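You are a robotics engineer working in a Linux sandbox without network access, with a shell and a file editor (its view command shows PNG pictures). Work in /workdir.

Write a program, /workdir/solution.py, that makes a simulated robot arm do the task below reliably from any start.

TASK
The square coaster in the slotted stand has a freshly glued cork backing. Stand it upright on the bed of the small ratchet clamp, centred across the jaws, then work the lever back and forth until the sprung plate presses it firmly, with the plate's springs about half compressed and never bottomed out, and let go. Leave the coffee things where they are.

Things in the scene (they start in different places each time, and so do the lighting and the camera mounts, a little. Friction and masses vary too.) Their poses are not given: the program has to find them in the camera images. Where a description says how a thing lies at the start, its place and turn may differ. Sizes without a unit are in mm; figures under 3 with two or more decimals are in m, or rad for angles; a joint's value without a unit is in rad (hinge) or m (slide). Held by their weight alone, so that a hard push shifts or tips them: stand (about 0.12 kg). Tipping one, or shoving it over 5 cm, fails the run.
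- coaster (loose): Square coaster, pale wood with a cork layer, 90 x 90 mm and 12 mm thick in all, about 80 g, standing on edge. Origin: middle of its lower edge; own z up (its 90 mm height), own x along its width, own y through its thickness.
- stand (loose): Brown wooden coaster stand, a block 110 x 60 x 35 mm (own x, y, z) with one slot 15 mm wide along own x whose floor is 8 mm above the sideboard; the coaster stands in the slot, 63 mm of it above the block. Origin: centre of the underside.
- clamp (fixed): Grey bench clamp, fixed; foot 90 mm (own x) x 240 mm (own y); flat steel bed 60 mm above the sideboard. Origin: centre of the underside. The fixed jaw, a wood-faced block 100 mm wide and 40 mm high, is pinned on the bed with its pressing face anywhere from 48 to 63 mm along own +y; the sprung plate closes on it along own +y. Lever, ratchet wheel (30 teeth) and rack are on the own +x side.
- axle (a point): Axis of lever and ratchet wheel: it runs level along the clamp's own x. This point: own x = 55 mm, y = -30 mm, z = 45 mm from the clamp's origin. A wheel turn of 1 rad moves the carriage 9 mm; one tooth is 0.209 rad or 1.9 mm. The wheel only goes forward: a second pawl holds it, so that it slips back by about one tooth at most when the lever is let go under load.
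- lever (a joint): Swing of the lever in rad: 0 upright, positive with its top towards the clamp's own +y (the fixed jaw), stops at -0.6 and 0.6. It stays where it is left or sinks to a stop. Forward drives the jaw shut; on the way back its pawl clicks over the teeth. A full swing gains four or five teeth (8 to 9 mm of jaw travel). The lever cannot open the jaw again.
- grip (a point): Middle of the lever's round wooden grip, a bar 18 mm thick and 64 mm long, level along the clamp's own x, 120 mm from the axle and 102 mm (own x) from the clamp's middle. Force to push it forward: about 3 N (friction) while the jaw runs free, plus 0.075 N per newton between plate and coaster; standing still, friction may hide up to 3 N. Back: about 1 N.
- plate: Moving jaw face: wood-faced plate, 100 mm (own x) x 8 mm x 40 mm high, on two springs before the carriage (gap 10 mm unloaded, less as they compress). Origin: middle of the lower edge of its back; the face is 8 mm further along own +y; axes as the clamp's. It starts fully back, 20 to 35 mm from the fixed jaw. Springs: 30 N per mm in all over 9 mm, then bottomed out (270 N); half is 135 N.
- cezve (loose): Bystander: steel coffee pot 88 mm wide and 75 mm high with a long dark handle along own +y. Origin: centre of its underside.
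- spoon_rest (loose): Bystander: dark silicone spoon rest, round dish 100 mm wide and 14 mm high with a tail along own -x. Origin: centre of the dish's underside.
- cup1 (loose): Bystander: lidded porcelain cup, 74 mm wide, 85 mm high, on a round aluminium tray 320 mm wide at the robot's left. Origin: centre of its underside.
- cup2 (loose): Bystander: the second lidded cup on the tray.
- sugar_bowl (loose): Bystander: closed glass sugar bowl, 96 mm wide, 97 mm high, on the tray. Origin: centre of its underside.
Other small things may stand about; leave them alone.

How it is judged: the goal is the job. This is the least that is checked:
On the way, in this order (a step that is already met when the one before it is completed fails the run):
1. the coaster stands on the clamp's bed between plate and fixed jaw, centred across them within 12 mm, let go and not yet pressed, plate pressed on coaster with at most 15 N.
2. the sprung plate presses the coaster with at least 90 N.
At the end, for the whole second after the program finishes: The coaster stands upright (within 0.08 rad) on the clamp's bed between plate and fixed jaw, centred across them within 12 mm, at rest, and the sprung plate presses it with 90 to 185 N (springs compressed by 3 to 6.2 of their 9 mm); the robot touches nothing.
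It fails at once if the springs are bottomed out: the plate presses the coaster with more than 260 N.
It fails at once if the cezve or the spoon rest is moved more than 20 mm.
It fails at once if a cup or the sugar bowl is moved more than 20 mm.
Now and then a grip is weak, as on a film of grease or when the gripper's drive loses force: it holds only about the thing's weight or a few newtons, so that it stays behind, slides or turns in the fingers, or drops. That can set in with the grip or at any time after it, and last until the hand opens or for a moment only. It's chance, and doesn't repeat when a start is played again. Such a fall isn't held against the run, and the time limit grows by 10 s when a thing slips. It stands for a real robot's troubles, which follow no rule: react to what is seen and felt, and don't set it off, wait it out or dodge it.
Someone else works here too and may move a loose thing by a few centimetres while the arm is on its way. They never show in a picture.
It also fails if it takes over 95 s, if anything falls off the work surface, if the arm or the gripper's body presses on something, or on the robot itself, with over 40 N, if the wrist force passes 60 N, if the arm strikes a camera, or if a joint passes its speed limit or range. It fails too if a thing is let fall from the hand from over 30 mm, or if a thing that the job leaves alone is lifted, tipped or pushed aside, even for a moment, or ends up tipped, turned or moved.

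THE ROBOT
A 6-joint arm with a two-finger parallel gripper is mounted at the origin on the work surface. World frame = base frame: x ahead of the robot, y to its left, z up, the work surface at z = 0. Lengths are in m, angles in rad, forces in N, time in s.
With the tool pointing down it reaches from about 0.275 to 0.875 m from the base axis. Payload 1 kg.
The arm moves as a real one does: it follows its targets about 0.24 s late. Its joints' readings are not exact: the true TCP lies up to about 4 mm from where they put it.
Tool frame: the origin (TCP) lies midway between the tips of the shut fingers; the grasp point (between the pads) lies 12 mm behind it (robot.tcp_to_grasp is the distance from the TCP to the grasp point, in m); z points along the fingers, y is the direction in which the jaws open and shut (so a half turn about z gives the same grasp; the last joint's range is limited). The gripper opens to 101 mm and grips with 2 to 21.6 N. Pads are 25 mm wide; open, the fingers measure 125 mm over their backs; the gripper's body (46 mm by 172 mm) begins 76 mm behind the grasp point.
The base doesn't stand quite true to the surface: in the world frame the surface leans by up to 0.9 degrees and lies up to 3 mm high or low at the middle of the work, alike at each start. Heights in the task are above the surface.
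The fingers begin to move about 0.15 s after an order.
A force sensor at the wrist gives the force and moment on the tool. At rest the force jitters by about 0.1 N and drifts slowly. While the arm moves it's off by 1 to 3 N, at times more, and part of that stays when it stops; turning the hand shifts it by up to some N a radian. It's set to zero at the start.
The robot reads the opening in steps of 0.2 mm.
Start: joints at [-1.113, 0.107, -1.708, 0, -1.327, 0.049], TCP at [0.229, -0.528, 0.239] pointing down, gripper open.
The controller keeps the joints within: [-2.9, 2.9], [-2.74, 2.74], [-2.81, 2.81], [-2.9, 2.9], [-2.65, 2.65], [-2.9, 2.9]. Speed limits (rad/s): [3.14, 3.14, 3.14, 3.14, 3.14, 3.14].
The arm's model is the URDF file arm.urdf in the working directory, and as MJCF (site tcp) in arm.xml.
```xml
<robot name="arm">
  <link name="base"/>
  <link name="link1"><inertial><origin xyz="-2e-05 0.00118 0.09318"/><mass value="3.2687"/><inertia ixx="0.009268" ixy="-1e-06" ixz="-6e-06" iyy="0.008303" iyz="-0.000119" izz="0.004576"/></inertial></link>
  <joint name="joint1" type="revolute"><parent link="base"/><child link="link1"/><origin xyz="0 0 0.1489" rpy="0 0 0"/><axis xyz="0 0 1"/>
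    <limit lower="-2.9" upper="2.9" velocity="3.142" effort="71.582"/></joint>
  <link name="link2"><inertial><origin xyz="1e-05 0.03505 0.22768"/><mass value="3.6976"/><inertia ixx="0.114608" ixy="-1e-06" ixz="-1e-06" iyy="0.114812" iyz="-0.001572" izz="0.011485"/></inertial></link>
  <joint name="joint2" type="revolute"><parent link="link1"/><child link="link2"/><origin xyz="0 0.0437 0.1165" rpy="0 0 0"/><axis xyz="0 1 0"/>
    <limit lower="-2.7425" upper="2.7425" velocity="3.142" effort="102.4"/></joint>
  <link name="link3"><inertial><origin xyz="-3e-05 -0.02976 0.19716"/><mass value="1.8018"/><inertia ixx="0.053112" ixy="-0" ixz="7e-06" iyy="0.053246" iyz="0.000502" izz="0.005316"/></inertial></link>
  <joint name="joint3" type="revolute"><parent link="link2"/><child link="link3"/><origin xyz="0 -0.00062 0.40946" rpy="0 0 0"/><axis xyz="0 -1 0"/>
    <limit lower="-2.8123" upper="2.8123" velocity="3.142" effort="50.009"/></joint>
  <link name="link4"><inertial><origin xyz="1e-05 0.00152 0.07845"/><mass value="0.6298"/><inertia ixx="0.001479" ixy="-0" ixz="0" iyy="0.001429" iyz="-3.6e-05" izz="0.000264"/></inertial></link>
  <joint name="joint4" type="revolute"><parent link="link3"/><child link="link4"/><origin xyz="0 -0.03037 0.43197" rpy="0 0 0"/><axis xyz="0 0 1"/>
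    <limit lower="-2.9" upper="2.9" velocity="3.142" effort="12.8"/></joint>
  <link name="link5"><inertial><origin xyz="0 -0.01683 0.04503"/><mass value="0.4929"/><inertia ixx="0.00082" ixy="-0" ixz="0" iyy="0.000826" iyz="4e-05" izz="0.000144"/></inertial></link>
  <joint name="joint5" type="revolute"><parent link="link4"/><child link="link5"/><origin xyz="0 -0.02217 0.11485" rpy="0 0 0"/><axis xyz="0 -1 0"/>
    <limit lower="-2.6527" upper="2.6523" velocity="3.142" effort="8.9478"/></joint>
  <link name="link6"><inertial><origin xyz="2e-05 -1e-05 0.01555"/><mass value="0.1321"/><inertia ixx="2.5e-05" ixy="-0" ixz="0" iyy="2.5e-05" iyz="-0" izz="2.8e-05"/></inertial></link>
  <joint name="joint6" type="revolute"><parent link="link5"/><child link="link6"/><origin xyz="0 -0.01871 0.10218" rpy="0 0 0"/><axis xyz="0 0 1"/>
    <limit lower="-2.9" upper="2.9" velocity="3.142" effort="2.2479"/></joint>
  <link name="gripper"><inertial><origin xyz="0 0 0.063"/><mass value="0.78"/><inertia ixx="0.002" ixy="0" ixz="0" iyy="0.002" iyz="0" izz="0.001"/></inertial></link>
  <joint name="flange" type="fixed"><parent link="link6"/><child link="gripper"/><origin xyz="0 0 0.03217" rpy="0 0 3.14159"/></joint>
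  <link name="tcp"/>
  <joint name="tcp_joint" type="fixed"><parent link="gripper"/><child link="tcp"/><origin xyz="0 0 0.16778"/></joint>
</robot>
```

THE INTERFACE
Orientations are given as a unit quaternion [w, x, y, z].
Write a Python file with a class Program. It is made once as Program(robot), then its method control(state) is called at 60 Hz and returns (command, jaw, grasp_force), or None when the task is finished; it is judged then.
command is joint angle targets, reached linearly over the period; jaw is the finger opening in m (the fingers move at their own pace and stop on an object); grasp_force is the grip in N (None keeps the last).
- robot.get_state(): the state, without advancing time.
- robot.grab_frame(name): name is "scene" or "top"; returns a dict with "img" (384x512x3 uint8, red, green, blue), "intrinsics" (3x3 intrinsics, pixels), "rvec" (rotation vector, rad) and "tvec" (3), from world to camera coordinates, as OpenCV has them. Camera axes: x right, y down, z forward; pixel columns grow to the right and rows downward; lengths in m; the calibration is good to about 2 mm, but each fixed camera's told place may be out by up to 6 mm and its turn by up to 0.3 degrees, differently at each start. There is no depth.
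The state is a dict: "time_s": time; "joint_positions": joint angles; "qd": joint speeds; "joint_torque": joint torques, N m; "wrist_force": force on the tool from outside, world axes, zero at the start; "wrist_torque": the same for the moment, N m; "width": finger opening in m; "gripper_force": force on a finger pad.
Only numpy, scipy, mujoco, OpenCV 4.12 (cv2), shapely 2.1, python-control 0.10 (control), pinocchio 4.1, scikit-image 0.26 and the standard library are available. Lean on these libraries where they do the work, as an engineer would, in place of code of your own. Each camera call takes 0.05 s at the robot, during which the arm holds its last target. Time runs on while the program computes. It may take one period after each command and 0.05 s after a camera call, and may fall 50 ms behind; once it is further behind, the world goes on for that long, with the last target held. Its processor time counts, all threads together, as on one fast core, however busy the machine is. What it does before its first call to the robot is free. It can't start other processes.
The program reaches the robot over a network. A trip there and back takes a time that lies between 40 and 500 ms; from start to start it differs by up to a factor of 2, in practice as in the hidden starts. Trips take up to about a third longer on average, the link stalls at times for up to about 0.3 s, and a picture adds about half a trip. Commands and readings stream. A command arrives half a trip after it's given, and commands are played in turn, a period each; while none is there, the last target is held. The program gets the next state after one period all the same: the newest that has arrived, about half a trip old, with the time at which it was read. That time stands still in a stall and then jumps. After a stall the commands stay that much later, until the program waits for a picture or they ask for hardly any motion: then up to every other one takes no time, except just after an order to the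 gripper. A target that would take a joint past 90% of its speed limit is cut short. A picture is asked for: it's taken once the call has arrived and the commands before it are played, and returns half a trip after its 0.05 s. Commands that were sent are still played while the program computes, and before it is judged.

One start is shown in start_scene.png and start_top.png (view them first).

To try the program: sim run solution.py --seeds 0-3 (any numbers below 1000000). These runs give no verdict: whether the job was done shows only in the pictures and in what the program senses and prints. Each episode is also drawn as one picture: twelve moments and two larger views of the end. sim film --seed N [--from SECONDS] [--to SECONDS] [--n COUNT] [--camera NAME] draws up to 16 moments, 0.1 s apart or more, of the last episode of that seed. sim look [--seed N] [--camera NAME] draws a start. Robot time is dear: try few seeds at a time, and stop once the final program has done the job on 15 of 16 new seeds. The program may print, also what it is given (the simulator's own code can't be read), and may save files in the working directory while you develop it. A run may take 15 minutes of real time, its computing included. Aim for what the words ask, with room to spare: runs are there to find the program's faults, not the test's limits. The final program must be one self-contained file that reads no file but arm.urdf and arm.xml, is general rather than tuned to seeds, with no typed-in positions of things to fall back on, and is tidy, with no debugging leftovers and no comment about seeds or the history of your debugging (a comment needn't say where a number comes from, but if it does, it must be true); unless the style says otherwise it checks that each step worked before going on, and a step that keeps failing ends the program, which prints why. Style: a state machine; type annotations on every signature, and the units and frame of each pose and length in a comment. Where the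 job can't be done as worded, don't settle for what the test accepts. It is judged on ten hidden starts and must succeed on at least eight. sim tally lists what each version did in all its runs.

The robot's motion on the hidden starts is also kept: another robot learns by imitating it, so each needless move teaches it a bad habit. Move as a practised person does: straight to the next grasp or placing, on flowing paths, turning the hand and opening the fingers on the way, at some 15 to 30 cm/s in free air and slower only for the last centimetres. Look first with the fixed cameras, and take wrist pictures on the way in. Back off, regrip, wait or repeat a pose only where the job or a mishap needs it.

View /workdir/start_scene.png

View /workdir/start_top.png

```bash
cd /workdir; ls -la; cat arm.xml; sim --help; nproc; python -V
```

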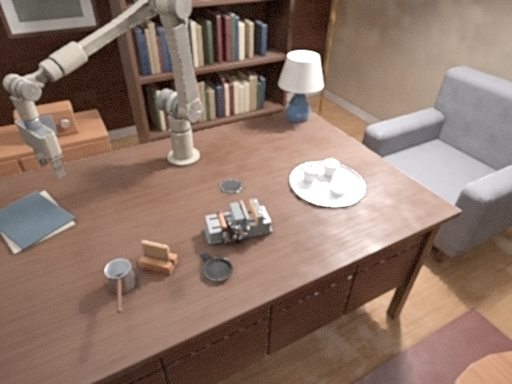

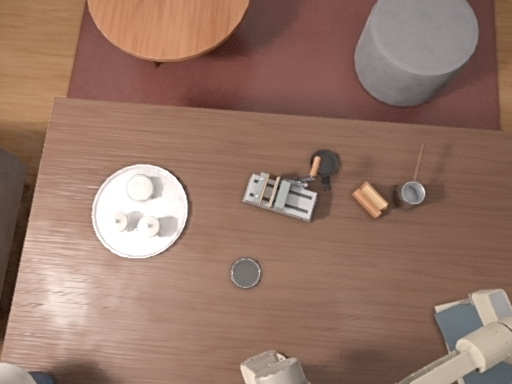

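```text
total 544
drwxr-xr-x  3 agent agent   4096 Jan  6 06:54 .
drwxr-xr-x 23 root  root    4096 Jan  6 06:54 ..
-rw-r--r--  1 agent agent   3043 Jan  1  1970 arm.urdf
-rw-r--r--  1 agent agent   2086 Jan  1  1970 arm.xml
drwxr-xr-x  2 agent agent   4096 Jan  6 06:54 pics
-rw-r--r--  1 agent agent 293675 Jan  1  1970 start_scene.png
-rw-r--r--  1 agent agent 240274 Jan  1  1970 start_top.png
<mujoco model="arm">
  <compiler angle="radian" eulerseq="XYZ"/>
  <worldbody>
    <body name="link1" pos="0 0 0.1489" euler="0 0 0">
      <joint name="joint1" axis="0 0 1" range="-2.9 2.9" armature="0.785"/>
      <inertial pos="-2e-05 0.00118 0.09318" mass="3.2687" fullinertia="0.009268 0.008303 0.004576 -1e-06 -6e-06 -0.000119"/>
      <body name="link2" pos="0 0.0437 0.1165" euler="0 0 0">
        <joint name="joint2" axis="0 1 0" range="-2.7425 2.7425" armature="1.31"/>
        <inertial pos="1e-05 0.03505 0.22768" mass="3.6976" fullinertia="0.114608 0.114812 0.011485 -1e-06 -1e-06 -0.001572"/>
        <body name="link3" pos="0 -0.00062 0.40946" euler="0 0 0">
          <joint name="joint3" axis="0 -1 0" range="-2.8123 2.8123" armature="0.429"/>
          <inertial pos="-3e-05 -0.02976 0.19716" mass="1.8018" fullinertia="0.053112 0.053246 0.005316 -0 7e-06 0.000502"/>
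          <body name="link4" pos="0 -0.03037 0.43197" euler="0 0 0">
            <joint name="joint4" axis="0 0 1" range="-2.9 2.9" armature="0.0767"/>
            <inertial pos="1e-05 0.00152 0.07845" mass="0.6298" fullinertia="0.001479 0.001429 0.000264 -0 0 -3.6e-05"/>
            <body name="link5" pos="0 -0.02217 0.11485" euler="0 0 0">
              <joint name="joint5" axis="0 -1 0" range="-2.6527 2.6523" armature="0.0409"/>
              <inertial pos="0 -0.01683 0.04503" mass="0.4929" fullinertia="0.00082 0.000826 0.000144 -0 0 4e-05"/>
              <body name="link6" pos="0 -0.01871 0.10218" euler="0 0 0">
                <joint name="joint6" axis="0 0 1" range="-2.9 2.9" armature="0.00457"/>
                <inertial pos="2e-05 -1e-05 0.01555" mass="0.1321" fullinertia="2.5e-05 2.5e-05 2.8e-05 -0 0 -0"/>
                <body name="gripper" pos="0 0 0.03217" euler="0 0 3.14159">
                  <inertial pos="0 0 0.063" mass="0.78" diaginertia="0.002 0.002 0.001"/>
                  <site name="tcp" pos="0 0 0.16778"/>
                </body>
              </body>
            </body>
          </body>
        </body>
      </body>
    </body>
  </worldbody>
</mujoco>usage: sim [-h] {run,look,film,tally} ...

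positional arguments:
  {run,look,film,tally}

options:
  -h, --help            show this help message and exit
4
Python 3.13.15
```

```bash
cd /workdir; for c in run look film tally; do sim $c --help; done; ls pics; sim tally; python -c "
import cv2
for n,(x,y,w,h) in dict(scene=(90,170,200,150),top=(230,130,200,120)).items():
    im=cv2.imread(f'start_{n}.png');print(im.shape)
    cv2.imwrite(f'/tmp/z_{n}.png',cv2.resize(im[y:y+h,x:x+w],None,fx=7,fy=7,interpolation=cv2.INTER_CUBIC))
"; pip list 2>/dev/null
```

View /tmp/z_scene.png

View /tmp/z_top.png

```text
usage: sim run [-h] [--seeds SEEDS] [--film] program

positional arguments:
  program

options:
  -h, --help     show this help message and exit
  --seeds SEEDS
  --film
usage: sim look [-h] [--seed SEED] [--camera CAMERA]

options:
  -h, --help       show this help message and exit
  --seed SEED
  --camera CAMERA
usage: sim film [-h] [--seed SEED] [--from START] [--to STOP] [--n N]
                [--camera CAMERA]

options:
  -h, --help       show this help message and exit
  --seed SEED
  --from START
  --to STOP
  --n N
  --camera CAMERA
usage: sim tally [-h] [program]

positional arguments:
  program

options:
  -h, --help  show this help message and exit
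no runs yet
(384, 512, 3)
(384, 512, 3)
```

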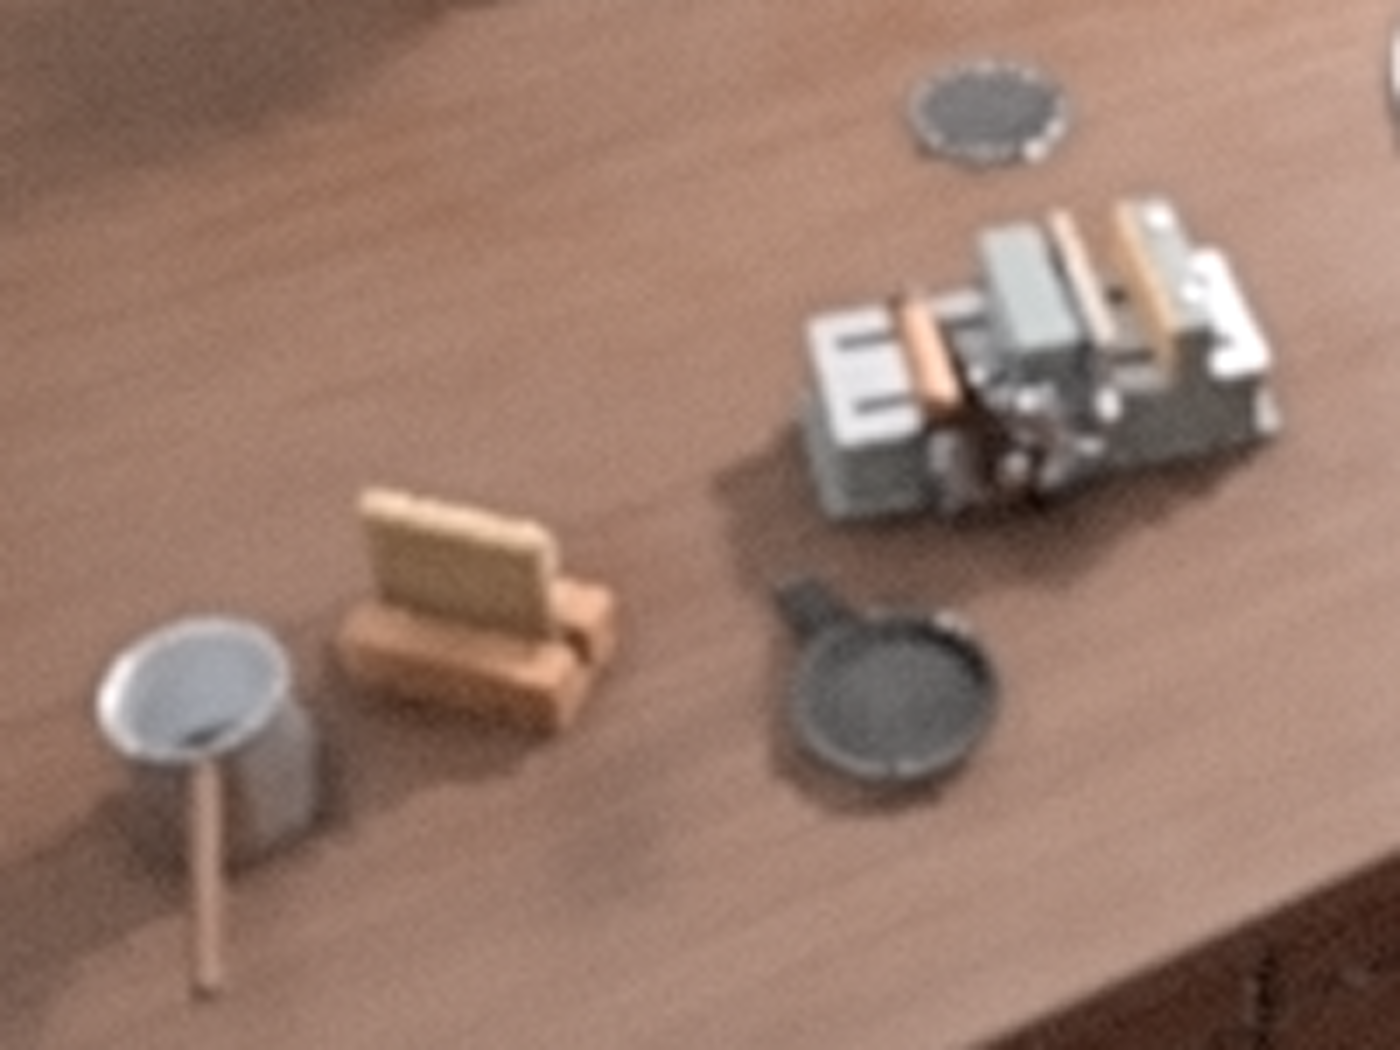

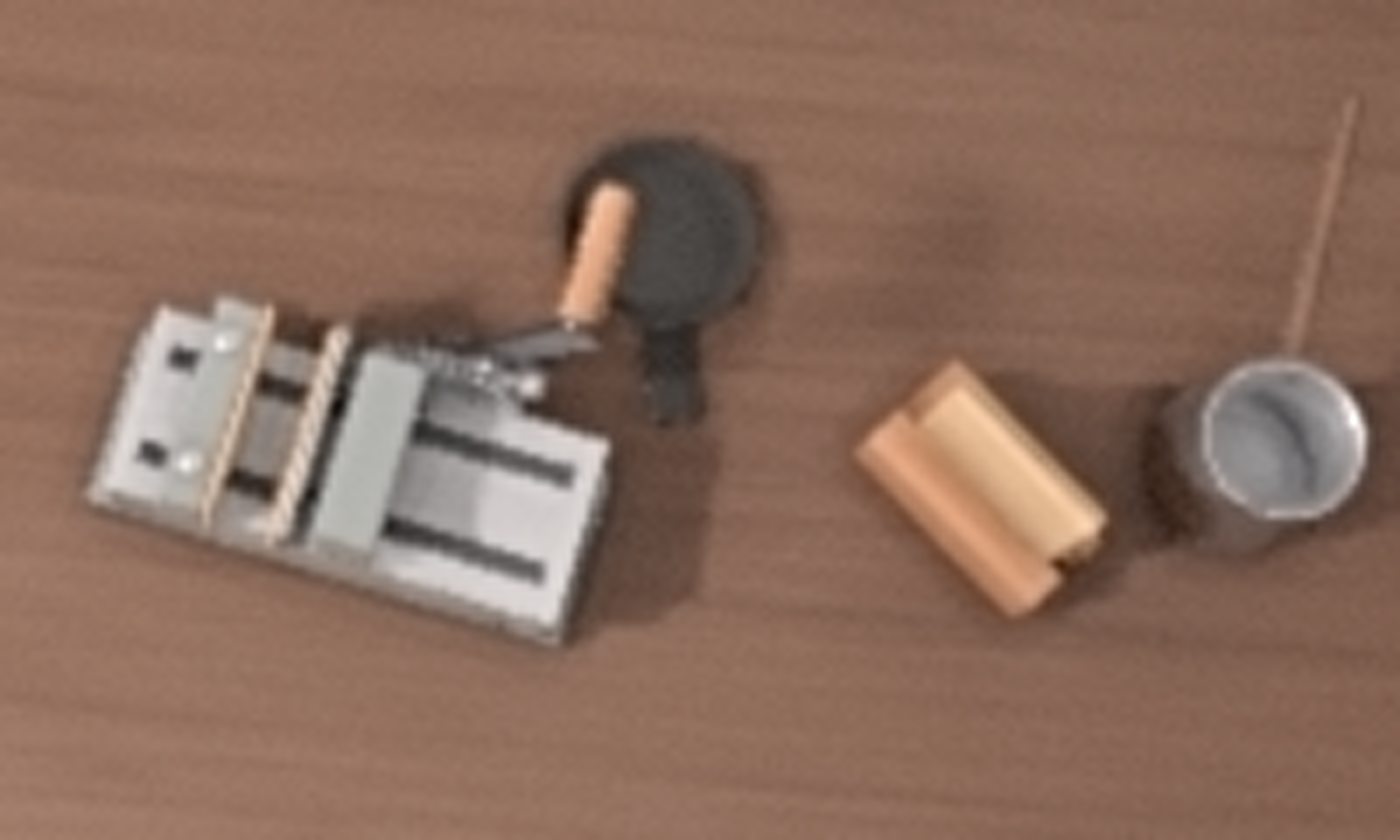

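```bash
cd /workdir; time sim look --seed 1; sim look --seed 2 --camera top; sim look --seed 2 --camera foo; ls -la pics
```

```text
picture: /workdir/pics/look_1.png
picture: /workdir/pics/look_2.png
total 528
drwxr-xr-x 2 agent agent   4096 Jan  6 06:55 .
drwxr-xr-x 3 agent agent   4096 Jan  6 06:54 ..
-rw-r--r-- 1 agent agent 283028 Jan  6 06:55 look_1.png
-rw-r--r-- 1 agent agent 244009 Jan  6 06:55 look_2.png

real	0m8.220s
user	0m0.042s
sys	0m0.007s
refused: cameras: scene, top
```

```bash
cd /workdir; mkdir -p dev/data; cat > dev/capture.py <<'E'
import pickle, time, os
import numpy as np
class Program:
    def __init__(self, robot):
        s=robot.get_state(); out={'state':s,'frames':[]}
        for n in ['top','scene','top','scene']:
            f=robot.grab_frame(n); out['frames'].append((n,f)); print(n, robot.get_state()['time_s'])
        i=0
        while os.path.exists(f'/workdir/dev/data/c{i}.pkl'): i+=1
        pickle.dump(out,open(f'/workdir/dev/data/c{i}.pkl','wb'))
        print(i, s, robot.tcp_to_grasp, [a for a in dir(robot) if a[0]!='_'])
        for n,f in out['frames'][:2]: print({k:v for k,v in f.items() if k!='img'})
    def control(self, state): return None
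E
time sim run dev/capture.py --seeds 0-0; ls dev/data pics
```

```text
seed 0: ran (1.87 s)
  peaks (forces smoothed over 0.04 s; joint_speed as a share of its limit): {'wrist_N': 0.33, 'joint_speed': 0.0}
  printed:
    top 0.1167
    scene 0.2417
    top 0.3917
    scene 0.5417
    0 {'time_s': 0.0, 'joint_positions': array([-1.11300481,  0.10649396, -1.72183072,  0.00268751, -1.32715919,
            0.04897771]), 'qd': array([ 1.87236501e-03,  3.48820077e-03, -6.29963251e-03,  2.58786738e-03,
            1.78629421e-03,  1.33584300e-05]), 'joint_torque': array([-1.04998496e-01, -1.71497285e+01,  1.35499745e+01, -6.25565836e-01,
           -9.77625480e-02,  3.73916929e-03]), 'wrist_force': array([0., 0., 0.]), 'wrist_torque': array([-8.47528884e-05, -1.19250022e-03,  7.21355782e-04]), 'gripper_force': 0.0, 'width': 0.1008} 0.0115 ['MotionError', 'get_state', 'grab_frame', 'tcp_to_grasp']
    {'intrinsics': array([[410.47160496,   0.        , 259.34530122],
           [  0.        , 410.47160496, 190.30887941],
           [  0.        ,   0.        ,   1.        ]]), 'rvec': array([ 2.0727897 , -2.11874637,  0.2596753 ]), 'tvec': array([0.07214204, 0.5696716 , 1.25839542])}
    {'intrinsics': array([[358.40497103,   0.        , 251.60104082],
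           [  0.        , 358.40497103, 192.63678518],
           [  0.        ,   0.        ,   1.        ]]), 'rvec': array([ 2.00811092,  1.19381417, -0.54693037]), 'tvec': array([-0.32991711, -0.20103058,  1.71797057])}
1 run
dev/data:
c0.pkl

pics:
look_1.png
look_2.png

real	0m8.592s
user	0m0.058s
sys	0m0.009s
```

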